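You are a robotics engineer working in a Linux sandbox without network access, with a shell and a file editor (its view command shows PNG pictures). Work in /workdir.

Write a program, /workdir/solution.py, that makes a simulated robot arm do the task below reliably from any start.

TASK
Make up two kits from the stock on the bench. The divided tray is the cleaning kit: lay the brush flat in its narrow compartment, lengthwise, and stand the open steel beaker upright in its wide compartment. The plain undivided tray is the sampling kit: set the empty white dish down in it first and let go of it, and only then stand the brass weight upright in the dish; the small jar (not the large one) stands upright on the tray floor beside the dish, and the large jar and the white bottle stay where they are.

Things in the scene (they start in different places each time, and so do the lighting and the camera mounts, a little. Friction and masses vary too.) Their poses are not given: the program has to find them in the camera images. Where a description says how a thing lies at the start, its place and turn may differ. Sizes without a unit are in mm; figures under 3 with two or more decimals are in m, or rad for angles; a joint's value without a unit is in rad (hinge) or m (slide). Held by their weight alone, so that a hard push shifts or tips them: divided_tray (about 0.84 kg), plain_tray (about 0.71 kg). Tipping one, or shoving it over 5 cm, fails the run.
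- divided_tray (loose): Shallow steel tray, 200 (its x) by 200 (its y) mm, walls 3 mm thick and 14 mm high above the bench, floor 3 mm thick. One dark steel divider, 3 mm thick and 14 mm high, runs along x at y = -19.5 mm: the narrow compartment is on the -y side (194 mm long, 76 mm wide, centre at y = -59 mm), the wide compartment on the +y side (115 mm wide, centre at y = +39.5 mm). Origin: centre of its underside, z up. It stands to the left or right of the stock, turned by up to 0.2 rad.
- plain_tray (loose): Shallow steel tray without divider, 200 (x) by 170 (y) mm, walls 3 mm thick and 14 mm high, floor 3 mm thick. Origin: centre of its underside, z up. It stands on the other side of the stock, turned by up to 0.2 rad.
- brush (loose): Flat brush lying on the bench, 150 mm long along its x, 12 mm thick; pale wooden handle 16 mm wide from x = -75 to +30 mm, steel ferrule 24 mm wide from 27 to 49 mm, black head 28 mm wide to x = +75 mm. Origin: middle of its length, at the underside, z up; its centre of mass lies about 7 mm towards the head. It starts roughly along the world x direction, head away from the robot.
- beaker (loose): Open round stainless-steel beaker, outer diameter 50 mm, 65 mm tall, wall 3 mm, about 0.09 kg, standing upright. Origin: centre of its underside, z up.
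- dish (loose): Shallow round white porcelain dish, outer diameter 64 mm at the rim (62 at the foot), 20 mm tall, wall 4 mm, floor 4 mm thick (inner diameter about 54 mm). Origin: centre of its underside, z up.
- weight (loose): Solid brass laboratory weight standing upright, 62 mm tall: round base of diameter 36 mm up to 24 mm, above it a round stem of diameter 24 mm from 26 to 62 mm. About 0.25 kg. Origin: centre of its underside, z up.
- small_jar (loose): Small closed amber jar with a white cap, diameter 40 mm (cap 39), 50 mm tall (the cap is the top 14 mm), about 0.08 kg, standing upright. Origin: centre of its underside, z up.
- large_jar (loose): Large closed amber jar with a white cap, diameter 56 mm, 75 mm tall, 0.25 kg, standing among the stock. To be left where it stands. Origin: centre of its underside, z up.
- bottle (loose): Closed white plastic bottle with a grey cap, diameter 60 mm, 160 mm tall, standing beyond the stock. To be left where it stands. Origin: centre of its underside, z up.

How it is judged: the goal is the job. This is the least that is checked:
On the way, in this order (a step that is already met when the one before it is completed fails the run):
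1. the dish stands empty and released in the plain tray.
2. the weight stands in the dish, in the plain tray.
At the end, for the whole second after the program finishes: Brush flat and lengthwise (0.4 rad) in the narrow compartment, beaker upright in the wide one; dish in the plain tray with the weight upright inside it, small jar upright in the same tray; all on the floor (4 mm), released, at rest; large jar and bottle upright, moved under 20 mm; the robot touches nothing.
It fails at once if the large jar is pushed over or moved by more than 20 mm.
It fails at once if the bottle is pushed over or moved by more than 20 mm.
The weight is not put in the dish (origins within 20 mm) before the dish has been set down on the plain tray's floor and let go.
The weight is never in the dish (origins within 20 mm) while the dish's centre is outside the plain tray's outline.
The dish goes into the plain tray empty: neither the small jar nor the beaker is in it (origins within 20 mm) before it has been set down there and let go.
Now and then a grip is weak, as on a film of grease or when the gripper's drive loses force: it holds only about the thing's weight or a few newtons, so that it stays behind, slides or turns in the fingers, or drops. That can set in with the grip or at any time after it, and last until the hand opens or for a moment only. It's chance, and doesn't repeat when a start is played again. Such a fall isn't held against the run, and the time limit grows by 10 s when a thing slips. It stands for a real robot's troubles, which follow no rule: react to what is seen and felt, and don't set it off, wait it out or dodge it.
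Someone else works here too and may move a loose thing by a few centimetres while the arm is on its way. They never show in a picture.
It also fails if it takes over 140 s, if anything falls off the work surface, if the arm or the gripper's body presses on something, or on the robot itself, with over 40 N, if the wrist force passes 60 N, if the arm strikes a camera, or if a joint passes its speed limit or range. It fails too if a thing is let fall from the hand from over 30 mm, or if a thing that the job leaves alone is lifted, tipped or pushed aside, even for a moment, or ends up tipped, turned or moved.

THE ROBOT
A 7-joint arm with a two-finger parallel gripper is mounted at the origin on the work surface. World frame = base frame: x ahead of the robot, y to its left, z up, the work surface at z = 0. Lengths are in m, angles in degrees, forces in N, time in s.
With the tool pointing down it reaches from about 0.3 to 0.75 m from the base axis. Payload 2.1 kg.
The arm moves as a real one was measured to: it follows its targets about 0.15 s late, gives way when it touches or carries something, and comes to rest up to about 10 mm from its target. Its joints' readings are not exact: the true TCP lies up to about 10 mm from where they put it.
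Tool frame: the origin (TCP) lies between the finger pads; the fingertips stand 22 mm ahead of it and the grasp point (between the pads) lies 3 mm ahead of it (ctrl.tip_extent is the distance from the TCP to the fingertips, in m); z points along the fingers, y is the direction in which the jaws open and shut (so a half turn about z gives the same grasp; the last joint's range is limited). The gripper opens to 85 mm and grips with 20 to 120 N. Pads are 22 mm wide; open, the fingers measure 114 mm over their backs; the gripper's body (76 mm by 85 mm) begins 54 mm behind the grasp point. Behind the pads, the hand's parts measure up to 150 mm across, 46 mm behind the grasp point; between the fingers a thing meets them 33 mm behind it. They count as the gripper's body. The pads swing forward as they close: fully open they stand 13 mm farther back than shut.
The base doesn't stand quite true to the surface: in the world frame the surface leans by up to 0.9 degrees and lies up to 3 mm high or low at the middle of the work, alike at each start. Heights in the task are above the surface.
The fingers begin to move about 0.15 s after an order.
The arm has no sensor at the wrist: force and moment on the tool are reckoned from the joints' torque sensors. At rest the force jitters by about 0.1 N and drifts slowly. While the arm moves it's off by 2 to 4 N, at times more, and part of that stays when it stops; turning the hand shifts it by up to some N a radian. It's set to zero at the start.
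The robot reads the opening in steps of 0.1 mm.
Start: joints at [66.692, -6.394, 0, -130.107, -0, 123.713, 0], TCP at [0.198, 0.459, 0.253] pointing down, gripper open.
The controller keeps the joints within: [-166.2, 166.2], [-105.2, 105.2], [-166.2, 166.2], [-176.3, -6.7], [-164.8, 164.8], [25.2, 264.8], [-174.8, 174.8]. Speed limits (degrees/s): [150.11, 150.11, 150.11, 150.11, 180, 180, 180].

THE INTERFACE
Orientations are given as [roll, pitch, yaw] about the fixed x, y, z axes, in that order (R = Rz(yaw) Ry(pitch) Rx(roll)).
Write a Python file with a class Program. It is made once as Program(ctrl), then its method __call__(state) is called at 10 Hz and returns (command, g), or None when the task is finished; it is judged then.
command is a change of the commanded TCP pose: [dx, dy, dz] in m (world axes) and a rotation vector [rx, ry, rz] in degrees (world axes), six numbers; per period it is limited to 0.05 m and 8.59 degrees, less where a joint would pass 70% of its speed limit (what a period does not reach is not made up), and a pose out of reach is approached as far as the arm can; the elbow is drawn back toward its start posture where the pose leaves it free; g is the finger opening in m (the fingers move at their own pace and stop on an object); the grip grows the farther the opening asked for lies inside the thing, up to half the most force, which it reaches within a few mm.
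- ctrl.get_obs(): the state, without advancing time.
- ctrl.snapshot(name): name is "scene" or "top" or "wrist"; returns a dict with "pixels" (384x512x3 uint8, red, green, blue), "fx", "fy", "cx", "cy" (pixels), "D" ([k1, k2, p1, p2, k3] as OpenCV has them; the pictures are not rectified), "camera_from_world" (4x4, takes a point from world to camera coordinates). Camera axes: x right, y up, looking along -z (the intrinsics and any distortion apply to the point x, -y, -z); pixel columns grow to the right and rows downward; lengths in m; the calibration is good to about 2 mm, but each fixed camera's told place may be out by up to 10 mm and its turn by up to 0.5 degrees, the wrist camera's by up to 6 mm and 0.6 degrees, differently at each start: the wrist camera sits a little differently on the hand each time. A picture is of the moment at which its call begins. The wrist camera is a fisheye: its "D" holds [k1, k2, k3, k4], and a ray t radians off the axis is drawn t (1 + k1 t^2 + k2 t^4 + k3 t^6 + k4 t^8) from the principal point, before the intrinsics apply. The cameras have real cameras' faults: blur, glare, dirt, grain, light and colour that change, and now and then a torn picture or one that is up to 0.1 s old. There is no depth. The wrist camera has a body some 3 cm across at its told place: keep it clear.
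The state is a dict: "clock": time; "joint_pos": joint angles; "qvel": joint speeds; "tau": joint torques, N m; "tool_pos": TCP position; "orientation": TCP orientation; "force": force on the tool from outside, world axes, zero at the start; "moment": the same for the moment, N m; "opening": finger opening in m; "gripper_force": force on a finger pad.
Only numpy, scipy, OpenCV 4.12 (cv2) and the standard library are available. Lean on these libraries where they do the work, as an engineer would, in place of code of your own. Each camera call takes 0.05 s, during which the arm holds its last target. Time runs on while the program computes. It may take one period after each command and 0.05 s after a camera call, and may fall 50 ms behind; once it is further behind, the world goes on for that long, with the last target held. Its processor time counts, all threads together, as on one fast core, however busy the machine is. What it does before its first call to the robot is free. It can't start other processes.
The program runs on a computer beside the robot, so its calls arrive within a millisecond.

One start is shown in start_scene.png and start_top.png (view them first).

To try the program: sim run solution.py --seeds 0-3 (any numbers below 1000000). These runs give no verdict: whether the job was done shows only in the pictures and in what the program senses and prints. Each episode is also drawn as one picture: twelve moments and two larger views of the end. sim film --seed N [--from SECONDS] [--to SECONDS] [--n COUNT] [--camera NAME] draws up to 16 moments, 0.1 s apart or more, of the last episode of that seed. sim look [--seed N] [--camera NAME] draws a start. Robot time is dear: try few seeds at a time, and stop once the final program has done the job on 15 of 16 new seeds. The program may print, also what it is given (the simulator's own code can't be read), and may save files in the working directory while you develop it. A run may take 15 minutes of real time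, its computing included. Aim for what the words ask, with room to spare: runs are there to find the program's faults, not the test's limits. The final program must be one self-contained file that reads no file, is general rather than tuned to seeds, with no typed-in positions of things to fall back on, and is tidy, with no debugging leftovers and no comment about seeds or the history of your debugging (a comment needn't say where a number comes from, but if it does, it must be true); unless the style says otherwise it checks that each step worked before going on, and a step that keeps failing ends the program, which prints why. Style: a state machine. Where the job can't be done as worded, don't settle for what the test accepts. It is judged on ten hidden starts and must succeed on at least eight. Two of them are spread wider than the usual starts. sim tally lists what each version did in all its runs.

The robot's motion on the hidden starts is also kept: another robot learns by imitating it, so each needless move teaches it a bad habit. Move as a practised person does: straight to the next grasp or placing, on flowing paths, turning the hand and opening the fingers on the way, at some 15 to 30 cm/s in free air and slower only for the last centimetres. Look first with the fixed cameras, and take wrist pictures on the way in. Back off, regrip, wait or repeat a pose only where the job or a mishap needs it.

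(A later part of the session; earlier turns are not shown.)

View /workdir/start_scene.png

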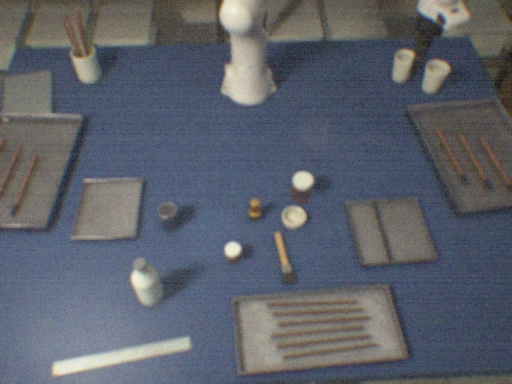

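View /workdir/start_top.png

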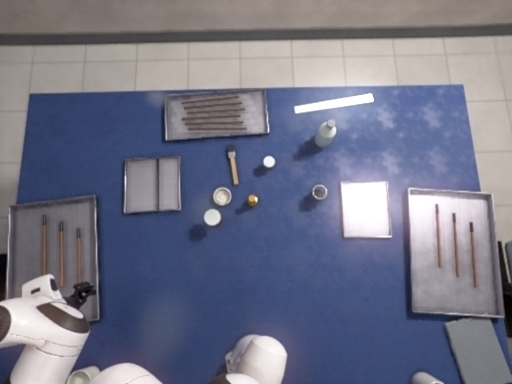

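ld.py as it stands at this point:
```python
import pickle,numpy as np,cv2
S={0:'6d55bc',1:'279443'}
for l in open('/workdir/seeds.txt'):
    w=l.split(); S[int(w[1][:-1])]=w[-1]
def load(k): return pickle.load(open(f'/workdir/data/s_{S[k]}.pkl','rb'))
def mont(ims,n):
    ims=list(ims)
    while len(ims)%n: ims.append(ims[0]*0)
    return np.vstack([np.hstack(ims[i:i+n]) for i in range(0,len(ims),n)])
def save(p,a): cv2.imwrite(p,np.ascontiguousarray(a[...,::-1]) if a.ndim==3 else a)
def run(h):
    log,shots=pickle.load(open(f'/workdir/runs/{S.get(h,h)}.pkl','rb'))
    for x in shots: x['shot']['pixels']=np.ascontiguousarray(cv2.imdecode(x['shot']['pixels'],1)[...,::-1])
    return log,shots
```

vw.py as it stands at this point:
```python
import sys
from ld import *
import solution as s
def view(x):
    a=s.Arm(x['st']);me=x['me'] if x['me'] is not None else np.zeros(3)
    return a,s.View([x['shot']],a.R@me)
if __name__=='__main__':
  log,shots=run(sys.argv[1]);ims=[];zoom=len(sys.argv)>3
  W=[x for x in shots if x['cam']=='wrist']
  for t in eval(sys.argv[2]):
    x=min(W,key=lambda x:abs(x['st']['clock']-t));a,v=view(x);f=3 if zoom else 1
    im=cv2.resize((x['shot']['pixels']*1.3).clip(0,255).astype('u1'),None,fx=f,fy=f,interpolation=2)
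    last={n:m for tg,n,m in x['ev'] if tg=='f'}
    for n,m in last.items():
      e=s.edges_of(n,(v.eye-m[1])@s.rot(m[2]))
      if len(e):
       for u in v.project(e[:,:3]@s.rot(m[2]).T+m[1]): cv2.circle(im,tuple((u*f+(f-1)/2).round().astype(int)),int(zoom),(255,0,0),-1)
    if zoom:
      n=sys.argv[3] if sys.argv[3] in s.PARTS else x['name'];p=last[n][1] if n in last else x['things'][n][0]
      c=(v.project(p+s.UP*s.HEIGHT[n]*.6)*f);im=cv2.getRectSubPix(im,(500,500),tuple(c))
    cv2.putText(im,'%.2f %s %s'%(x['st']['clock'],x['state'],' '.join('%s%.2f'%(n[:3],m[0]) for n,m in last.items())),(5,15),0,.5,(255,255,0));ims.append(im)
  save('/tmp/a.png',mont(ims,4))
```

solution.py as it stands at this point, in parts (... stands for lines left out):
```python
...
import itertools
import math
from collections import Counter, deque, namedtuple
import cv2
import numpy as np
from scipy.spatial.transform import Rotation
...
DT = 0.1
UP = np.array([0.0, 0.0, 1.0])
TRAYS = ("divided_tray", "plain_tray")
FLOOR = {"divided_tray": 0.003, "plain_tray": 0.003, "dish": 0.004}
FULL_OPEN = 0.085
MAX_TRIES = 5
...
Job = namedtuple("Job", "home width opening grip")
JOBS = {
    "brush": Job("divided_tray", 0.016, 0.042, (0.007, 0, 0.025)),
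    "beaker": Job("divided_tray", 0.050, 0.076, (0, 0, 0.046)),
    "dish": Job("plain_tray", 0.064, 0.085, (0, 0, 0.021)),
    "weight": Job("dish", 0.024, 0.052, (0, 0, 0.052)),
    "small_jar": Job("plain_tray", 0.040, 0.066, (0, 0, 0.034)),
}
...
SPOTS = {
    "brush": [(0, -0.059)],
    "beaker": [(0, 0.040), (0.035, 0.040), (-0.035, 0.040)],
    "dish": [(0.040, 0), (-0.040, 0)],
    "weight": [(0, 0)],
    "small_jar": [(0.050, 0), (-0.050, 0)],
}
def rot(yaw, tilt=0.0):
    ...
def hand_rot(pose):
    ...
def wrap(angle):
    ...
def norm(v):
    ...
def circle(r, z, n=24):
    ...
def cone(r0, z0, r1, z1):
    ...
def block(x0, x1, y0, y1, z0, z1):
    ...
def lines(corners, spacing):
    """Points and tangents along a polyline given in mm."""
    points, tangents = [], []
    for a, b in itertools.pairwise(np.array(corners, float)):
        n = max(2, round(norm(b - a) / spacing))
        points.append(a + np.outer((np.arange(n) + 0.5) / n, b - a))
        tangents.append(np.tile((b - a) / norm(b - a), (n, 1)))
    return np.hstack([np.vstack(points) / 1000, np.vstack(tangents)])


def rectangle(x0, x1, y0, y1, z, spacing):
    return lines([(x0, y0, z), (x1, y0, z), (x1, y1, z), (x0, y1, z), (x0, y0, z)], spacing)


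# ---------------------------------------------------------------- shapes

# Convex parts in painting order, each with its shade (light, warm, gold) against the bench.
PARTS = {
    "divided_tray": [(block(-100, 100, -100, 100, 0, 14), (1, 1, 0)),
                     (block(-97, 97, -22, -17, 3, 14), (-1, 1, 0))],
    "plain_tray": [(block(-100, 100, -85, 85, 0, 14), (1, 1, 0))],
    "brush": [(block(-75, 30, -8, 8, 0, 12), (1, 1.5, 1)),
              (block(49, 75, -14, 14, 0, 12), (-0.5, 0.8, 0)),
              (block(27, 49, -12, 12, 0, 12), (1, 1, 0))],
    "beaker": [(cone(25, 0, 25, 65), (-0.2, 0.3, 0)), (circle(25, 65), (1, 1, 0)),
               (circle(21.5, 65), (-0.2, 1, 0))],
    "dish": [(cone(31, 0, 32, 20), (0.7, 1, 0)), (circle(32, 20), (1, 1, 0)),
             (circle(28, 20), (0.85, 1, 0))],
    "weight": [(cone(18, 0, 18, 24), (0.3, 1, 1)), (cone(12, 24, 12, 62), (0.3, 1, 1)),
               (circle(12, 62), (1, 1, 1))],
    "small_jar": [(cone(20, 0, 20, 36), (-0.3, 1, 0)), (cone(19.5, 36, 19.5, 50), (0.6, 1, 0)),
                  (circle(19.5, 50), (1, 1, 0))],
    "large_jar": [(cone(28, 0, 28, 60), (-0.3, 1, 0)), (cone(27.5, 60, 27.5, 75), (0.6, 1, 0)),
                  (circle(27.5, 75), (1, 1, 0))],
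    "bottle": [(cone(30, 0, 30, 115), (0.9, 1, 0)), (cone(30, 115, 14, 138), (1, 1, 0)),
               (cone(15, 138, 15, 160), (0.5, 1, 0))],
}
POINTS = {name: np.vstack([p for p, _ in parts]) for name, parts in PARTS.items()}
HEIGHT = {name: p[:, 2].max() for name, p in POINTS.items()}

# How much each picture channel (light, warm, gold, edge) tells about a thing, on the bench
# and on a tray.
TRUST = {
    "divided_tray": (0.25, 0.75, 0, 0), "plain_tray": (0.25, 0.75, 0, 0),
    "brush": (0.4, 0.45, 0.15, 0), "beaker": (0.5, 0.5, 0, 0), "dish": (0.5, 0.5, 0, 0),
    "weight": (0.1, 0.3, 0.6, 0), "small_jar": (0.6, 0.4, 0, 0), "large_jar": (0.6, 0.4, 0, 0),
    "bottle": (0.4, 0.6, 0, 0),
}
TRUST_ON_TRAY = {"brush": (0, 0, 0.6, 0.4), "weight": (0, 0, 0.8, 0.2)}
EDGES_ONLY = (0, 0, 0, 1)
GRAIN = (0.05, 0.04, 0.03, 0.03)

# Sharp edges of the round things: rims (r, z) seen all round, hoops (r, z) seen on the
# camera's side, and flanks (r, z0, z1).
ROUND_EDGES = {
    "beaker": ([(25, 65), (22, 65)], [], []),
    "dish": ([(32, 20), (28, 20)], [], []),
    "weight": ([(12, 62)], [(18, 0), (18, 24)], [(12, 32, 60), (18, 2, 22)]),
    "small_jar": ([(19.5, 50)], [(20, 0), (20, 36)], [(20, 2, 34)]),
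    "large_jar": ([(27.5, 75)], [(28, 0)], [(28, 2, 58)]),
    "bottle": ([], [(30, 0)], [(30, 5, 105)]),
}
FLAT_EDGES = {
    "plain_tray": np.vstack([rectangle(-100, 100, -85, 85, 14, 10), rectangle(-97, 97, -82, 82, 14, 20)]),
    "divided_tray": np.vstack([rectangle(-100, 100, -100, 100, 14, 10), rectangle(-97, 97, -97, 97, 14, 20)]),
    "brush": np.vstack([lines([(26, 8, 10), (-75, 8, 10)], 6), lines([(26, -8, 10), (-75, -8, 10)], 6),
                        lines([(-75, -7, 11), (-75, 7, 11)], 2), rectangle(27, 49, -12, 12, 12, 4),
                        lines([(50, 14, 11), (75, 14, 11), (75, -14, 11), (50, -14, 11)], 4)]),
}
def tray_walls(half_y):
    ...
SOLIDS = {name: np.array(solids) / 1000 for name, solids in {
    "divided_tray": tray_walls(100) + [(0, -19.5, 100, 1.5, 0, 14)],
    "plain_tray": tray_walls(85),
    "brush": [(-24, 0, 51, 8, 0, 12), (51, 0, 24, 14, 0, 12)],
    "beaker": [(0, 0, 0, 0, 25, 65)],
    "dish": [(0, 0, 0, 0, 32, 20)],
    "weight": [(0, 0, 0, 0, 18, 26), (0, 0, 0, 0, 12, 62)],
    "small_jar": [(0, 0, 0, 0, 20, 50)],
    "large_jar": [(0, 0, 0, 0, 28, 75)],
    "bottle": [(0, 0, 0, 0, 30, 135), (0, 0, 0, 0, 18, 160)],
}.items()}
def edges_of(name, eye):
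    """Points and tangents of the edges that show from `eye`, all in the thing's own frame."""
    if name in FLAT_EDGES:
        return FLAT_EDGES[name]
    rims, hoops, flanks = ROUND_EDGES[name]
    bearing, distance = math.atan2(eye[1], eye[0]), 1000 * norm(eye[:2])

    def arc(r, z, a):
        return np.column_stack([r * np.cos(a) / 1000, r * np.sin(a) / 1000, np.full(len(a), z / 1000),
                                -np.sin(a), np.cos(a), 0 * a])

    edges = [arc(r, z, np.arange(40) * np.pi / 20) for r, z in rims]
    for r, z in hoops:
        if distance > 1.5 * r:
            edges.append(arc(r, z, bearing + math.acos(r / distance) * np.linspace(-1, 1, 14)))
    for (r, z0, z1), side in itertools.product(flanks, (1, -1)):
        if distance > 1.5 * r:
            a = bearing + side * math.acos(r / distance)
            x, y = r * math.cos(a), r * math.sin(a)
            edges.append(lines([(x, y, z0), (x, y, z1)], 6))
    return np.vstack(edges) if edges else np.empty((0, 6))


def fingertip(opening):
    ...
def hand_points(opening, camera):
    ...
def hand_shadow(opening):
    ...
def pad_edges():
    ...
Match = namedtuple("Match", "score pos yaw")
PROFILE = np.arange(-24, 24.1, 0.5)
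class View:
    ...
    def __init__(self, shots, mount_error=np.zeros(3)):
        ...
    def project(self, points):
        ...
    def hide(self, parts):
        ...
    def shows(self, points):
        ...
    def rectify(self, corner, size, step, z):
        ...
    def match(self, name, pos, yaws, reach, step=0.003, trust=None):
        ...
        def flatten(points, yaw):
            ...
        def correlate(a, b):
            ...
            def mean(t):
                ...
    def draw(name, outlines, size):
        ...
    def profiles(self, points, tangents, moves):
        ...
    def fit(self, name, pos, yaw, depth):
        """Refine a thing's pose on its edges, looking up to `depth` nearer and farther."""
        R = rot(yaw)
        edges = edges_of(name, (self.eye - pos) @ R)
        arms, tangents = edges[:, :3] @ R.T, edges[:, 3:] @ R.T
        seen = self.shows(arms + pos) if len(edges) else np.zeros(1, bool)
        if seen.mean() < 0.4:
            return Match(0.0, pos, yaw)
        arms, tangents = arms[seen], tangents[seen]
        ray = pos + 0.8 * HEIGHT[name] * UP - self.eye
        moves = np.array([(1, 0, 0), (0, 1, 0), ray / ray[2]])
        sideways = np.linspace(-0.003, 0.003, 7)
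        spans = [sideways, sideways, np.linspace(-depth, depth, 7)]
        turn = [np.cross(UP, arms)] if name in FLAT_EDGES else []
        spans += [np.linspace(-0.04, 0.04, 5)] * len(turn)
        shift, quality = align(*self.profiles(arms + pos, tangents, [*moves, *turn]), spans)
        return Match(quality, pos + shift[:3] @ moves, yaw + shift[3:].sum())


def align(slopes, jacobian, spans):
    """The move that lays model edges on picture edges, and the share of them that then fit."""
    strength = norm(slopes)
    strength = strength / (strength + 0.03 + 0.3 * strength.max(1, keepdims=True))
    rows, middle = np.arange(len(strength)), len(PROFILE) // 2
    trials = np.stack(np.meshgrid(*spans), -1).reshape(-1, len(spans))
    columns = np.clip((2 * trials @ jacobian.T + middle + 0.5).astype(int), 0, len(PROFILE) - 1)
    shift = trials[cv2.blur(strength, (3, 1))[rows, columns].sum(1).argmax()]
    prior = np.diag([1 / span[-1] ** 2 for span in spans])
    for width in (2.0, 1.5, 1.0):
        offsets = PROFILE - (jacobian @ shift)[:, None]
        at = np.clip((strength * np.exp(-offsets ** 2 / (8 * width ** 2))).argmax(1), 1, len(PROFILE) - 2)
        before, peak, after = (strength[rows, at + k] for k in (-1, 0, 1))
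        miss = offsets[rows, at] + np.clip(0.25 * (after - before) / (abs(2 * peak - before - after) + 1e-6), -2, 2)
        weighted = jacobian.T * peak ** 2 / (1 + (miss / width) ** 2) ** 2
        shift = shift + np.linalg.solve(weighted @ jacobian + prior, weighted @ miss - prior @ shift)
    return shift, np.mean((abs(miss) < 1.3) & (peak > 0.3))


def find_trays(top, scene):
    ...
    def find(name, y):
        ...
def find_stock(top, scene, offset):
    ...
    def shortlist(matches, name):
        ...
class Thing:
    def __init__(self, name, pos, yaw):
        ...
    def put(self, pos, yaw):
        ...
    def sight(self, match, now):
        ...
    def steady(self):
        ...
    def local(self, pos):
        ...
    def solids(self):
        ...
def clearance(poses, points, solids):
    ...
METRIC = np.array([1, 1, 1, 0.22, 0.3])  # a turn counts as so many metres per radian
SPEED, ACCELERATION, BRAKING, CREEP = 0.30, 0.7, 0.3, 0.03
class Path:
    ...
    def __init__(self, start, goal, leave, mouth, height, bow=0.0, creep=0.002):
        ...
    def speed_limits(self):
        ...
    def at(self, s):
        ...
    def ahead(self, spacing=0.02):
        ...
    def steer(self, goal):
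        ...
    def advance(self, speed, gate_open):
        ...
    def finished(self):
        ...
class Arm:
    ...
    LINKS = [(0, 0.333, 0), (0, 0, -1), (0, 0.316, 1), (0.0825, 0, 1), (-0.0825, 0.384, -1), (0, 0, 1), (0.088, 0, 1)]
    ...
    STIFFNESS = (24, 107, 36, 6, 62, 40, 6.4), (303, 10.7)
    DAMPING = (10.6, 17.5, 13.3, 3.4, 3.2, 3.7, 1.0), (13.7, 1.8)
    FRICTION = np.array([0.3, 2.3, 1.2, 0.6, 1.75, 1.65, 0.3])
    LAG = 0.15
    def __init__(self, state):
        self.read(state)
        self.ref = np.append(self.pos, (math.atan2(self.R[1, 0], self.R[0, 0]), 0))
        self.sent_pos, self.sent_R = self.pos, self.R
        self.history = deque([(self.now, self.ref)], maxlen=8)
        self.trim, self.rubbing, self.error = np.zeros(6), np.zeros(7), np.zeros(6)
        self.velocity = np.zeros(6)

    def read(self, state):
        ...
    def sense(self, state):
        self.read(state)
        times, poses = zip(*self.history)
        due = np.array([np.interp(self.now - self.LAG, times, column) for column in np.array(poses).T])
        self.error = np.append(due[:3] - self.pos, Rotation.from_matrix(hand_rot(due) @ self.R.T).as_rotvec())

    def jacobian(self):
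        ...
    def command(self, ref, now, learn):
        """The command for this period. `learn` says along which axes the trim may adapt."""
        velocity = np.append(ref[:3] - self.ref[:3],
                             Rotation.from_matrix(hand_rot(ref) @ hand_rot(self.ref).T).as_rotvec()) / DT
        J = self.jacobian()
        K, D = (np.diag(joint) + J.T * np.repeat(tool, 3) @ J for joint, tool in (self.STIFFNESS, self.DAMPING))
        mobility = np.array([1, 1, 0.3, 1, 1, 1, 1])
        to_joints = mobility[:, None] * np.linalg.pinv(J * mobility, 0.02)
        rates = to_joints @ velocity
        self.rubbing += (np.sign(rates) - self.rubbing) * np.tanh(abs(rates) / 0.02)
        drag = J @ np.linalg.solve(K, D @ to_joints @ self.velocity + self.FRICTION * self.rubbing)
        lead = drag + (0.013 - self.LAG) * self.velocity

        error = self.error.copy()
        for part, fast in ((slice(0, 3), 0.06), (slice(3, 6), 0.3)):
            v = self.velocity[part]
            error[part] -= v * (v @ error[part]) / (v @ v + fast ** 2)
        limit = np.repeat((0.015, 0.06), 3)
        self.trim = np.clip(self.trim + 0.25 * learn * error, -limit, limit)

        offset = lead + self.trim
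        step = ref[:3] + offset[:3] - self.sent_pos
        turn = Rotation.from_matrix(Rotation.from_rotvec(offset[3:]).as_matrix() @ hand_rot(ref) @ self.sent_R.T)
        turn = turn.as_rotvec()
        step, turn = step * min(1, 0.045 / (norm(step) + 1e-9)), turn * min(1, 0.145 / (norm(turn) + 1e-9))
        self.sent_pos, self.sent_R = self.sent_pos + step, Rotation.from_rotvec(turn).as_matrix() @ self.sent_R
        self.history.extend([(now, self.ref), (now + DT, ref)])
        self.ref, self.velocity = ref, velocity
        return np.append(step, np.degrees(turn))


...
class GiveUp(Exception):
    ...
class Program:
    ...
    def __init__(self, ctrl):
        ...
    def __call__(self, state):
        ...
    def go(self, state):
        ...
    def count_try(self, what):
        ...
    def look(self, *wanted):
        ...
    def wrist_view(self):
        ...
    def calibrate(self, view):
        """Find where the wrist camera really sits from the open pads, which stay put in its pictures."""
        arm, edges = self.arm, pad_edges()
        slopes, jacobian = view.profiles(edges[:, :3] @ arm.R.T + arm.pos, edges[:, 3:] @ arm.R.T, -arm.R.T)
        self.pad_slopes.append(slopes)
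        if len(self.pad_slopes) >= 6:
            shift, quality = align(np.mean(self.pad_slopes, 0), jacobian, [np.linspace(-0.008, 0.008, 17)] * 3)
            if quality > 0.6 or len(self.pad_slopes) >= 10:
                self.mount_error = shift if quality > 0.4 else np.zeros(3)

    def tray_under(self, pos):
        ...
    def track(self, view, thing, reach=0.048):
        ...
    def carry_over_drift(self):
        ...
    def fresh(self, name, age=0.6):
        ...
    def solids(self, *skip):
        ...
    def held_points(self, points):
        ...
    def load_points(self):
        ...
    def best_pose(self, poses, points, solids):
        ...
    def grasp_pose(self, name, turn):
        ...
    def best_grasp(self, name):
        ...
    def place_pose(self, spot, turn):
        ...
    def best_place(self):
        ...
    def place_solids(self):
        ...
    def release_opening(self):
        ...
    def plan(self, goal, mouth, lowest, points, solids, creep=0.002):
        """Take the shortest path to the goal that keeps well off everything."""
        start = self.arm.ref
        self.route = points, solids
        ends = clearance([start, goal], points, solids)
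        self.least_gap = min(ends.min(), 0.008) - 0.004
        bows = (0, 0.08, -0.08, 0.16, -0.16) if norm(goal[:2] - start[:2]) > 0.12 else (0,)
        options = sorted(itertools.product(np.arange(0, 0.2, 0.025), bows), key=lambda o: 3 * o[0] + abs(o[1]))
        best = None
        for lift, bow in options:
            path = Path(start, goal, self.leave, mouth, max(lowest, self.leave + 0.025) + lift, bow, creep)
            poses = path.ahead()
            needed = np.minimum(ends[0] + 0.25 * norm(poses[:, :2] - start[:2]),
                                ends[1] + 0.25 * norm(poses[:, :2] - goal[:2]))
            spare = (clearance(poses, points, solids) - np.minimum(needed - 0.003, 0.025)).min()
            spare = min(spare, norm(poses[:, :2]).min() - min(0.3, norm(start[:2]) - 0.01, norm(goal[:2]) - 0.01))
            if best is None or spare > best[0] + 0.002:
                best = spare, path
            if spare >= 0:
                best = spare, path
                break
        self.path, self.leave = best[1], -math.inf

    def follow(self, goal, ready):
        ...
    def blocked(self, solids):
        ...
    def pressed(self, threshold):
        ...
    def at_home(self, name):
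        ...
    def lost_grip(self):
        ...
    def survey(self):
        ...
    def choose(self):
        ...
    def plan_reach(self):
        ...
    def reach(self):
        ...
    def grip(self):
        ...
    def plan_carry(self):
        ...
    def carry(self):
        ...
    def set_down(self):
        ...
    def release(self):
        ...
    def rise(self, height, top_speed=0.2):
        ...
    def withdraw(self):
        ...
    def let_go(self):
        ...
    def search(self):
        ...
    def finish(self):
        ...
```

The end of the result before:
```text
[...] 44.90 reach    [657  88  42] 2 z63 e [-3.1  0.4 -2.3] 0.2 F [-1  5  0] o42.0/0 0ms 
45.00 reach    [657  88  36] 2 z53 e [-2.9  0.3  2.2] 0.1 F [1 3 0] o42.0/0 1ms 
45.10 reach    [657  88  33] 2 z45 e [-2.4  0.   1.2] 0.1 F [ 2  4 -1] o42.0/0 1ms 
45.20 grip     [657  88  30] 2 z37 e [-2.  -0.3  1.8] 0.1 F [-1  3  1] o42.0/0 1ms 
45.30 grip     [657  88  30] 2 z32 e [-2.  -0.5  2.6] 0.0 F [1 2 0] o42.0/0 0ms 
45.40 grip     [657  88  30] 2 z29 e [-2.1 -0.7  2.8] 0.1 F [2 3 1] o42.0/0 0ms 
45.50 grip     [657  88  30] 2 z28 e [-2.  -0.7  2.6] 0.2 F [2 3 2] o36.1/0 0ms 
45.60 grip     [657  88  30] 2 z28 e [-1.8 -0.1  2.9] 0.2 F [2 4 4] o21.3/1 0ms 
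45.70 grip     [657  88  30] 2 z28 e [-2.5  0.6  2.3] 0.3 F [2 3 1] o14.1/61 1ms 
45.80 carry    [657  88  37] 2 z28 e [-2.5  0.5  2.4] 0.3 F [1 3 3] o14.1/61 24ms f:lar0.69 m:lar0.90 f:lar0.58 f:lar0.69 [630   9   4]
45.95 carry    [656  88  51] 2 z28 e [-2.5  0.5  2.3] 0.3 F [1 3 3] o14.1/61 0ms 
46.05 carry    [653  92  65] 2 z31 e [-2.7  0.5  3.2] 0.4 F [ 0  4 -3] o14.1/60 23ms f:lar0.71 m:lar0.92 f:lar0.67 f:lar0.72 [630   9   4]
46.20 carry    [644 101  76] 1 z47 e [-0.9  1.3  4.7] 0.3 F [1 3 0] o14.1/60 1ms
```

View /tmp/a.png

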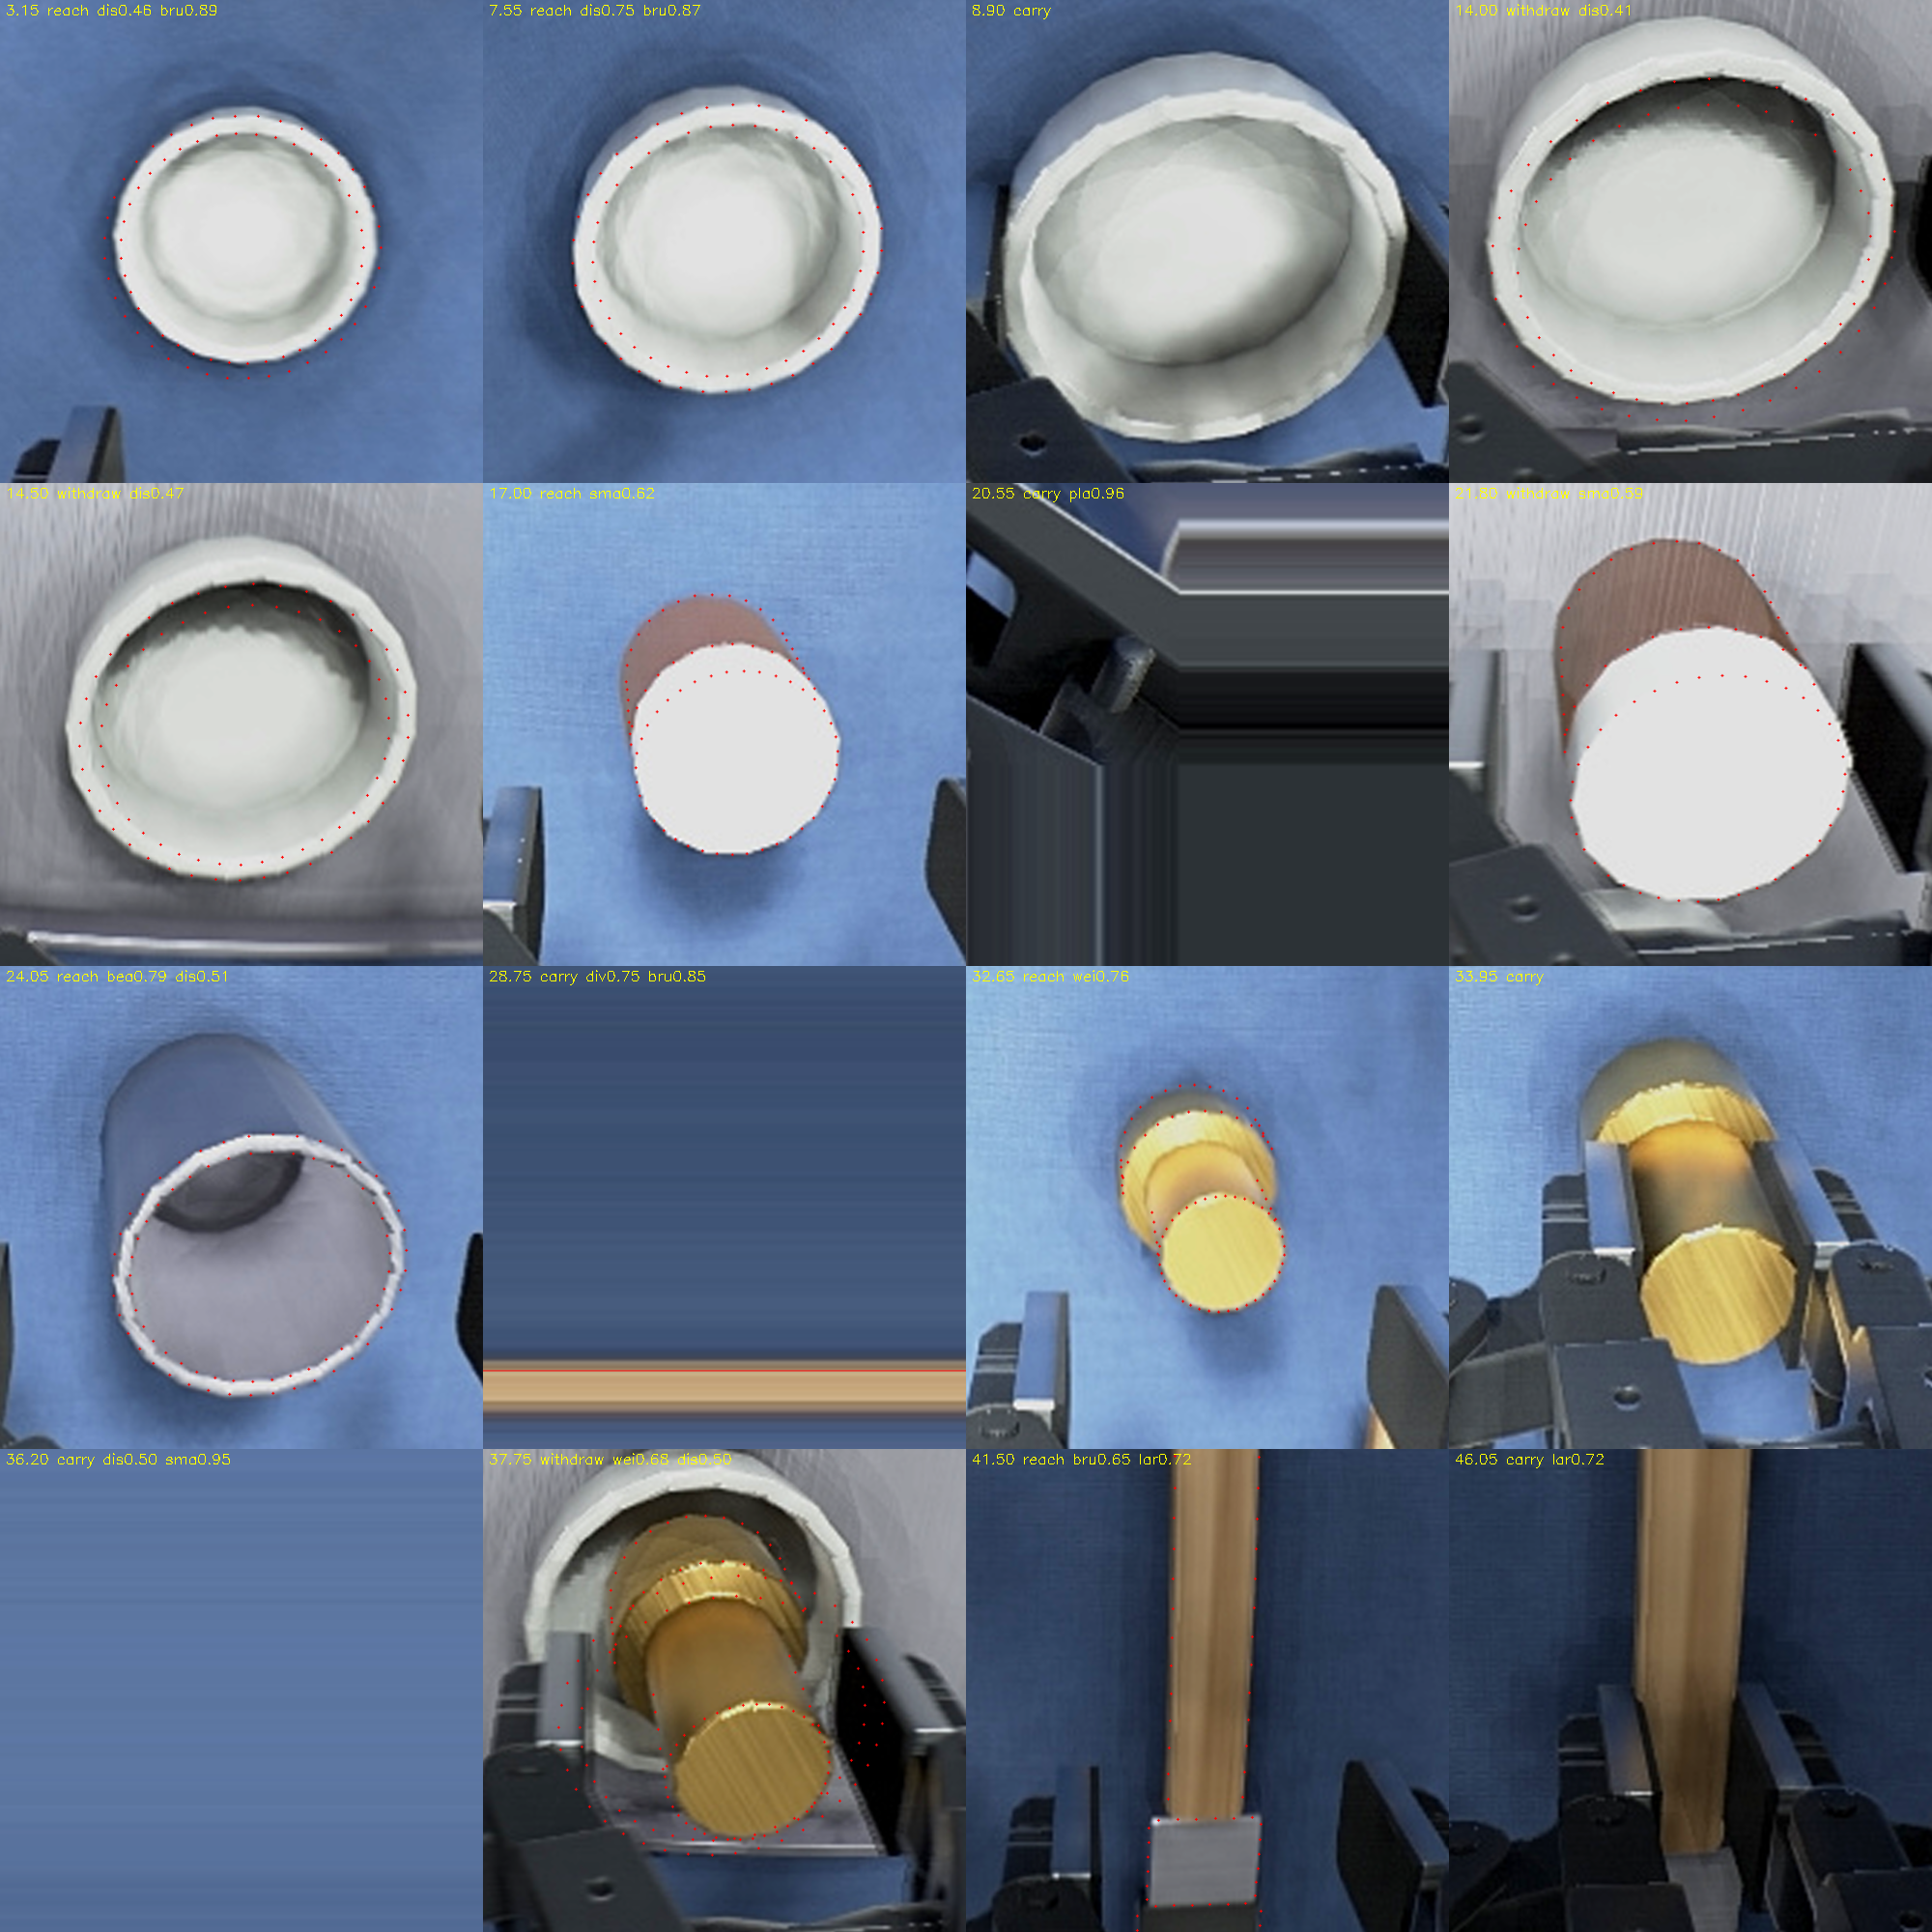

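```bash
cd /workdir; cat > t7.py <<'E'
from ld import *
import sys
np.set_printoptions(precision=3,suppress=True,linewidth=200)
log,shots=pickle.load(open('runs/e88ded.pkl','rb'))
T=[0];R=[log[0]['st']['tool_pos']];C=[R[0]]
for l in log: T+=[l['t1'],l['t1']+.1];R+=[R[-1],l['ref'][:3]];C+=[C[-1],l['sent']]
T=np.array(T);R=np.array(R);C=np.array(C)
free=[l for l in log if l['state'] in('reach','carry','search','withdraw')]
t=np.array([l['st']['clock'] for l in free]);P=np.array([l['st']['tool_pos'] for l in free]);tr=np.array([l['trim'][:3] for l in free])
for nm,X in(('ref',R),('sent',C)):
  f=lambda d:np.column_stack([np.interp(t-d,T,X[:,i]) for i in range(3)])
  ds=np.arange(0.05,.6,.05)
  for ax in range(3):
    A=np.column_stack([(f(d)-f(0))[:,ax] for d in ds]);y=(P-f(0)-(tr if nm=='ref' else 0))[:,ax]
    c=np.linalg.solve(A.T@A+1e-4*np.eye(len(ds)),A.T@y);print(nm,ax,c,'lag %.3f'%(c@ds),'res %.1f'%((A@c-y).std()*1e3))
for i,l in enumerate(log):
  if l['state']=='grip' and log[i-1]['state']=='reach':
    for m in log[i-8:i+4:2]:print((m['trim'][:3]*1e3).round(1),((m['trim']+m['err'])[:3]*1e3).round(1),end=' | ')
    print()
E
python3 t7.py
```

```text
ref 0 [ 0.085  0.171  0.246  0.211  0.073  0.081  0.11   0.021  0.054  0.068 -0.178] lag 0.151 res 3.3
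ref 1 [ 0.032  0.065  0.262  0.286  0.105  0.072  0.044 -0.012 -0.001  0.078 -0.083] lag 0.156 res 2.5
ref 2 [ 0.125  0.25   0.396  0.13   0.058  0.092  0.155 -0.269  0.216 -0.049 -0.024] lag 0.165 res 3.9
sent 0 [-0.014 -0.027  0.203  0.168  0.079 -0.081 -0.108  0.428 -0.227  0.026  0.131] lag 0.173 res 6.3
sent 1 [ 0.19   0.38   0.466  0.208  0.23  -0.048 -0.162  0.225 -0.356 -0.145  0.229] lag 0.129 res 3.7
sent 2 [ 0.055  0.109  0.332  0.295  0.339 -0.201  0.208  0.053 -0.122 -0.155  0.111] lag 0.170 res 2.5
[ 0.6  3.8 -2.2] [-2.9  9.1  6.5] | [-1.2  4.  -2.4] [-5.1  3.9 -2.6] | [-2.4  3.3 -2.4] [-4.5  1.8  0.3] | [-2.5  2.4 -2. ] [-2.4  0.7  2.7] | [-2.3  1.7 -1. ] [-1.8  0.   3.4] | [-1.9  0.9  0.7] [-0.8 -0.7  4.4] | 
[ 4.3 -2.8  4.7] [8.9 0.2 5.1] | [ 5.2 -1.5  5.3] [6.1 1.2 4.6] | [ 4.1 -0.9  4.9] [ 1.1 -0.5 -0.6] | [ 0.6 -1.2  3.5] [-6.2 -1.6 -3. ] | [-2.  -1.6  2.1] [-6.7 -2.7 -0.9] | [-3.8 -2.3  2.2] [-7.2 -3.7  3. ] | 
[ 2.3 -2.2  3.7] [ 5.5  2.3 -0.9] | [ 3.  -1.9  3.3] [ 4.5  1.8 -2.3] | [ 2.5 -1.2  3. ] [ 1.4  0.2 -2.1] | [ 1.3 -0.4  2.3] [-1.4  1.  -3. ] | [ 0.1 -0.1  2. ] [-2.3  0.4  1.6] | [-1.  -0.3  2.7] [-3.1 -0.9  4.7] | 
[2.1 2.7 3. ] [2.9 3.  2.3] | [2.4 2.3 2.8] [2.1 1.1 1. ] | [1.5 1.9 2.6] [-0.8  2.   1.3] | [0.2 2.5 2.4] [-2.7  3.7  2. ] | [-0.2  2.5  2.6] [-0.1  2.   3.8] | [0.6 2.  4. ] [2.3 0.9 7. ] | 
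[-1.2 -1.2  0.3] [-4.7  2.2  1.1] | [-1.3 -1.2  0.3] [-0.  -0.5 -1.9] | [-0.9 -2.4 -0.1] [-0.7 -4.7 -6.6] | [-1.4 -3.7 -0.8] [-2.2 -5.3 -5.6] | [-1.7 -4.2 -0.5] [-1.9 -5.   0.7] | [-1.4 -4.5  1.1] [-0.7 -5.2  4.9] | 
[2.9 1.5 0.5] [4.8 0.6 0.9] | [ 3.2 -0.3  0.4] [ 2.1 -3.6 -0.5] | [ 1.8 -0.8  0.2] [-1.3 -1.2 -0.4] | [ 0.3 -0.6  0.3] [-2.7 -0.3  2.5] | [-0.8 -0.7  0.8] [-2.9 -1.   2.7] | [-1.8 -1.   2.1] [-3.9 -1.7  4.9] |
```

```bash
cd /workdir; python3 - <<'E'
s=open('solution.py').read()
def rep(a,b):
    global s
    assert s.count(a)==1,a
    s=s.replace(a,b)
rep('''    """Points and tangents along a polyline given in mm."""''','''    """Edge rows (point, tangent, brighter side) along a polyline given in mm."""''')
rep('''    return np.hstack([np.vstack(points) / 1000, np.vstack(tangents)])''','''    return np.pad(np.hstack([np.vstack(points) / 1000, np.vstack(tangents)]), ((0, 0), (0, 1)))''')
rep('''rims (r, z) seen all round, hoops (r, z) seen on the
# camera's side, and flanks (r, z0, z1).''','''rims (r, z, 1 if brighter inside or -1 if outside) seen all
# round, hoops (r, z) seen on the camera's side, and flanks (r, z0, z1).''')
rep('''([(25, 65), (22, 65)], [], [])''','''([(24.8, 65, 1), (21.8, 65, -1)], [], [])''')
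rep('''([(32, 20), (28, 20)], [], [])''','''([(31.7, 20, 1), (27.7, 20, -1)], [(30.7, 0)], [])''')
rep('[(12, 62)], [(18','[(11.9, 62, 1)], [(18')
rep('([(19.5, 50)]','([(19.3, 50, 1)]');rep('([(27.5, 75)], [(28, 0)]','([(27.2, 75, 1)], [(28, 0), (28, 60)]')
rep('def arc(r, z, a):','def arc(a, r, z, side=0):');rep('np.cos(a), 0 * a])','np.cos(a), 0 * a, 0 * a + side])')
rep('[arc(r, z, np.arange(40) * np.pi / 20) for r, z in rims]','[arc(np.arange(40) * np.pi / 20, *rim) for rim in rims]')
rep('arc(r, z, bearing + math.acos(r / distance) * np.linspace(-1, 1, 14))','arc(bearing + math.acos(r / distance) * np.linspace(-1, 1, 18), r, z)')
rep('np.empty((0, 6))','np.empty((0, 7))')
rep('edges[:, 3:] @ R.T','edges[:, 3:6] @ R.T');rep('edges[:, 3:] @ arm.R.T','edges[:, 3:6] @ arm.R.T')
rep('''        shift, quality = align(*self.profiles(arms + pos, tangents, [*moves, *turn]), spans)
''','''        slopes, jacobian = self.profiles(arms + pos, tangents, [*moves, *turn])
        slopes[slopes.sum(-1) * edges[seen, 6:] < 0] *= 0.15
        shift, quality = align(slopes, jacobian, spans)
''')
rep('(strength + 0.03 + 0.3 * strength.max','(strength + 0.02 + 0.15 * strength.max')
rep('''        due = np.array([np.interp(self.now - self.LAG, times, column) for column in np.array(poses).T])
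''','''        past = self.now - self.LAG + np.array([-0.075, -0.025, 0.025, 0.075])
        due = np.array([np.interp(past, times, column).mean() for column in np.array(poses).T])
''')
rep('''        rates = to_joints @ velocity
        self.rubbing += (np.sign(rates) - self.rubbing) * np.tanh(abs(rates) / 0.02)
        drag = J @ np.linalg.solve(K, D @ to_joints @ self.velocity + self.FRICTION * self.rubbing)
''','''        rubbing = self.FRICTION * np.tanh(to_joints @ velocity / 0.03)
        drag = J @ np.linalg.solve(K, D @ to_joints @ self.velocity + rubbing)
''')
rep('''        self.trim, self.rubbing, self.error = np.zeros(6), np.zeros(7), np.zeros(6)
        self.velocity = np.zeros(6)''','''        self.trim, self.error, self.velocity = np.zeros(6), np.zeros(6), np.zeros(6)''')
rep('(slice(0, 3), 0.06)','(slice(0, 3), 0.04)')
rep('(0, 0.08, -0.08, 0.16, -0.16)','(0, 0.07, -0.07, 0.14, -0.14, 0.21, -0.21)')
open('solution.py','w').write(s)
E
cat > t8.py <<'E'
import sys
from vw import *
np.set_printoptions(precision=0,suppress=True,linewidth=200)
log,shots=run(sys.argv[1]);rng=np.random.default_rng(0)
for n in sys.argv[2].split(','):
 for x in shots:
  if x['cam']!='wrist' or not any(e[1]==n and e[0]=='f' for e in x['ev']):continue
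  a,v=view(x);parts=s.hand_shadow(min(a.opening,.085))
  if x['hold']: parts+=[1.12*p@x['hold'][1].T+x['hold'][0] for p,_ in s.PARTS[x['name']]]
  v.hide([p@a.R.T+a.pos for p in parts])
  p,y=x['things'][n];p=p*(1,1,0)+(0,0,.004)
  tray=any(abs(p-x['things'][t][0]).max()<.09 for t in s.TRAYS) and n not in s.TRAYS
  r=v.match(n,p,[y],.048,.002,s.TRUST_ON_TRAY.get(n,s.EDGES_ONLY) if tray else None);f=v.fit(n,r.pos,y,.012);f=v.fit(n,f.pos,f.yaw,.004)
  fa=max(v.fit(n,f.pos+.016*np.array([np.cos(t),np.sin(t),0]),y,.008).score for t in range(6))
  print(n,'%.2f'%a.now,x['state'],a.pos*1e3,'m%.2f f%.2f false%.2f'%(r.score,f.score,fa),f.pos*1e3)
E
python3 t8.py e88ded dish,small_jar
```

```text
dish 1.90 reach [343. 368. 201.] m0.90 f0.88 false0.44 [608. 230.   9.]
dish 2.15 reach [395. 343. 192.] m0.92 f0.89 false0.40 [606. 228.  10.]
dish 2.40 reach [449. 316. 178.] m0.92 f0.87 false0.35 [605. 225.   9.]
dish 2.65 reach [498. 288. 165.] m0.92 f0.80 false0.37 [604. 224.   9.]
dish 2.90 reach [548. 260. 151.] m0.93 f0.73 false0.33 [604. 221.   7.]
dish 3.15 reach [585. 237. 125.] m0.92 f0.85 false0.36 [603. 220.   5.]
dish 3.40 reach [601. 230.  92.] m0.90 f0.87 false0.31 [602. 220.   4.]
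dish 3.65 reach [600. 229.  63.] m0.88 f0.86 false0.38 [602. 221.   3.]
dish 3.90 reach [598. 229.  56.] m0.87 f0.87 false0.39 [602. 222.   3.]
dish 4.15 reach [598. 231.  55.] m0.87 f0.88 false0.37 [602. 222.   3.]
dish 4.40 reach [599. 233.  59.] m0.87 f0.83 false0.38 [602. 222.   2.]
dish 4.65 reach [600. 233.  63.] m0.87 f0.85 false0.41 [602. 221.   3.]
dish 4.90 reach [601. 232.  63.] m0.87 f0.87 false0.38 [602. 221.   3.]
dish 5.55 search [592. 228. 105.] m0.90 f0.89 false0.31 [602. 221.   3.]
dish 5.80 search [591. 228. 147.] m0.90 f0.91 false0.34 [604. 220.   3.]
dish 6.05 search [596. 228. 184.] m0.92 f0.91 false0.35 [604. 218.   4.]
dish 6.30 search [598. 229. 212.] m0.91 f0.94 false0.37 [605. 218.   4.]
dish 6.55 search [599. 230. 215.] m0.92 f0.92 false0.38 [605. 217.   4.]
dish 6.80 reach [598. 227. 203.] m0.92 f0.87 false0.41 [604. 217.   5.]
dish 7.05 reach [605. 220. 160.] m0.91 f0.87 false0.34 [604. 218.   4.]
dish 7.30 reach [608. 219. 121.] m0.91 f0.89 false0.37 [603. 219.   4.]
dish 7.55 reach [606. 220.  77.] m0.90 f0.84 false0.33 [602. 221.   3.]
dish 7.80 reach [603. 221.  46.] m0.87 f0.86 false0.36 [601. 222.   3.]
dish 14.00 withdraw [ 544. -446.   33.] m0.61 f0.35 false0.50 [ 557. -450.    9.]
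dish 14.25 withdraw [ 545. -447.   36.] m0.59 f0.41 false0.34 [ 565. -444.  -11.]
dish 14.50 withdraw [ 545. -449.   60.] m0.63 f0.46 false0.42 [ 561. -444.  -11.]
dish 14.75 withdraw [ 541. -448.   93.] m0.65 f0.51 false0.34 [ 558. -444.  -12.]
dish 15.00 reach [ 543. -448.  103.] m0.65 f0.51 false0.35 [ 558. -445.  -11.]
dish 15.25 reach [ 550. -438.  124.] m0.68 f0.42 false0.36 [ 555. -447.  -10.]
dish 15.75 reach [ 583. -344.  143.] m0.56 f0.57 false0.38 [ 548. -451.   12.]
dish 16.25 reach [ 624. -235.  145.] m0.41 f0.48 false0.34 [ 552. -449.   18.]
dish 19.30 carry [ 595. -238.  137.] m0.42 f0.68 false0.35 [ 551. -448.   19.]
dish 19.80 carry [ 530. -335.  137.] m0.61 f0.40 false0.36 [ 561. -458.   -6.]
dish 23.30 reach [ 506. -304.  155.] m0.55 f0.55 false0.41 [ 548. -448.   18.]
dish 24.05 reach [ 533. -249.   87.] m0.47 f0.36 false0.36 [ 552. -448.   -2.]
dish 25.75 carry [ 527. -239.  122.] m0.45 f0.37 false0.47 [ 554. -451.   -6.]
dish 26.00 carry [ 528. -207.  152.] m0.44 f0.36 false0.43 [ 554. -452.   -5.]
dish 35.45 carry [ 527. -222.  129.] m0.42 f0.32 false0.38 [ 553. -449.   -3.]
dish 35.70 carry [ 532. -281.  131.] m0.48 f0.55 false0.36 [ 549. -447.   19.]
dish 35.95 carry [ 537. -341.  131.] m0.57 f0.49 false0.44 [ 550. -450.   10.]
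dish 36.20 carry [ 542. -395.  129.] m0.67 f0.43 false0.36 [ 559. -454.  -11.]
dish 36.45 carry [ 546. -435.  122.] m0.67 f0.46 false0.35 [ 555. -448.   -4.]
dish 36.70 carry [ 547. -451.  103.] m0.36 f0.51 false0.43 [ 555. -444.   -1.]
dish 37.75 withdraw [ 544. -446.   69.] m0.35 f0.47 false0.46 [ 573. -440.    3.]
dish 38.25 reach [ 544. -447.   95.] m0.36 f0.42 false0.50 [ 564. -437.   17.]
dish 39.00 reach [ 565. -339.  132.] m0.31 f0.35 false0.37 [ 573. -498.    3.]
dish 39.50 reach [ 589. -221.  130.] m0.33 f0.52 false0.55 [ 558. -483.   -0.]
small_jar 10.15 carry [590.  80. 141.] m0.91 f0.45 false0.34 [ 671. -139.   13.]
small_jar 10.65 carry [582. -35. 140.] m0.91 f0.56 false0.27 [ 668. -141.   12.]
small_jar 15.75 reach [ 583. -344.  143.] m0.91 f0.81 false0.43 [ 658. -145.    3.]
small_jar 16.00 reach [ 605. -290.  147.] m0.93 f0.75 false0.38 [ 659. -146.    5.]
small_jar 16.25 reach [ 624. -235.  145.] m0.89 f0.72 false0.38 [ 661. -146.    8.]
small_jar 16.50 reach [ 642. -185.  136.] m0.89 f0.72 false0.28 [ 664. -145.    7.]
small_jar 16.75 reach [ 657. -156.  120.] m0.87 f0.64 false0.22 [ 665. -144.    7.]
small_jar 17.00 reach [ 665. -145.   97.] m0.86 f0.63 false0.24 [ 665. -143.    6.]
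small_jar 21.80 withdraw [ 458. -438.   47.] m0.50 f0.34 false0.34 [ 454. -438.    3.]
small_jar 22.05 reach [ 458. -437.   50.] m0.45 f0.29 false0.30 [ 455. -438.   -0.]
small_jar 22.30 reach [ 457. -435.   73.] m0.46 f0.56 false0.23 [ 458. -438.    9.]
small_jar 22.55 reach [ 456. -426.  119.] m0.51 f0.77 false0.28 [ 456. -440.   12.]
small_jar 23.05 reach [ 484. -359.  155.] m0.52 f0.59 false0.20 [ 458. -442.   14.]
small_jar 23.80 reach [ 530. -249.  116.] m0.63 f0.76 false0.38 [ 463. -450.    4.]
small_jar 35.70 carry [ 532. -281.  131.] m0.51 f0.65 false0.30 [ 461. -444.   15.]
small_jar 35.95 carry [ 537. -341.  131.] m0.55 f0.56 false0.17 [ 458. -444.   16.]
small_jar 36.20 carry [ 542. -395.  129.] m0.51 f0.90 false0.17 [ 456. -442.   20.]
small_jar 36.45 carry [ 546. -435.  122.] m0.54 f0.97 false0.17 [ 455. -443.   15.]
small_jar 36.70 carry [ 547. -451.  103.] m0.65 f0.77 false0.29 [ 454. -441.   12.]
small_jar 38.00 reach [ 544. -447.   74.] m0.55 f0.79 false0.33 [ 455. -440.   12.]
small_jar 38.75 reach [ 554. -398.  124.] m0.60 f0.75 false0.15 [ 457. -440.   21.]
```

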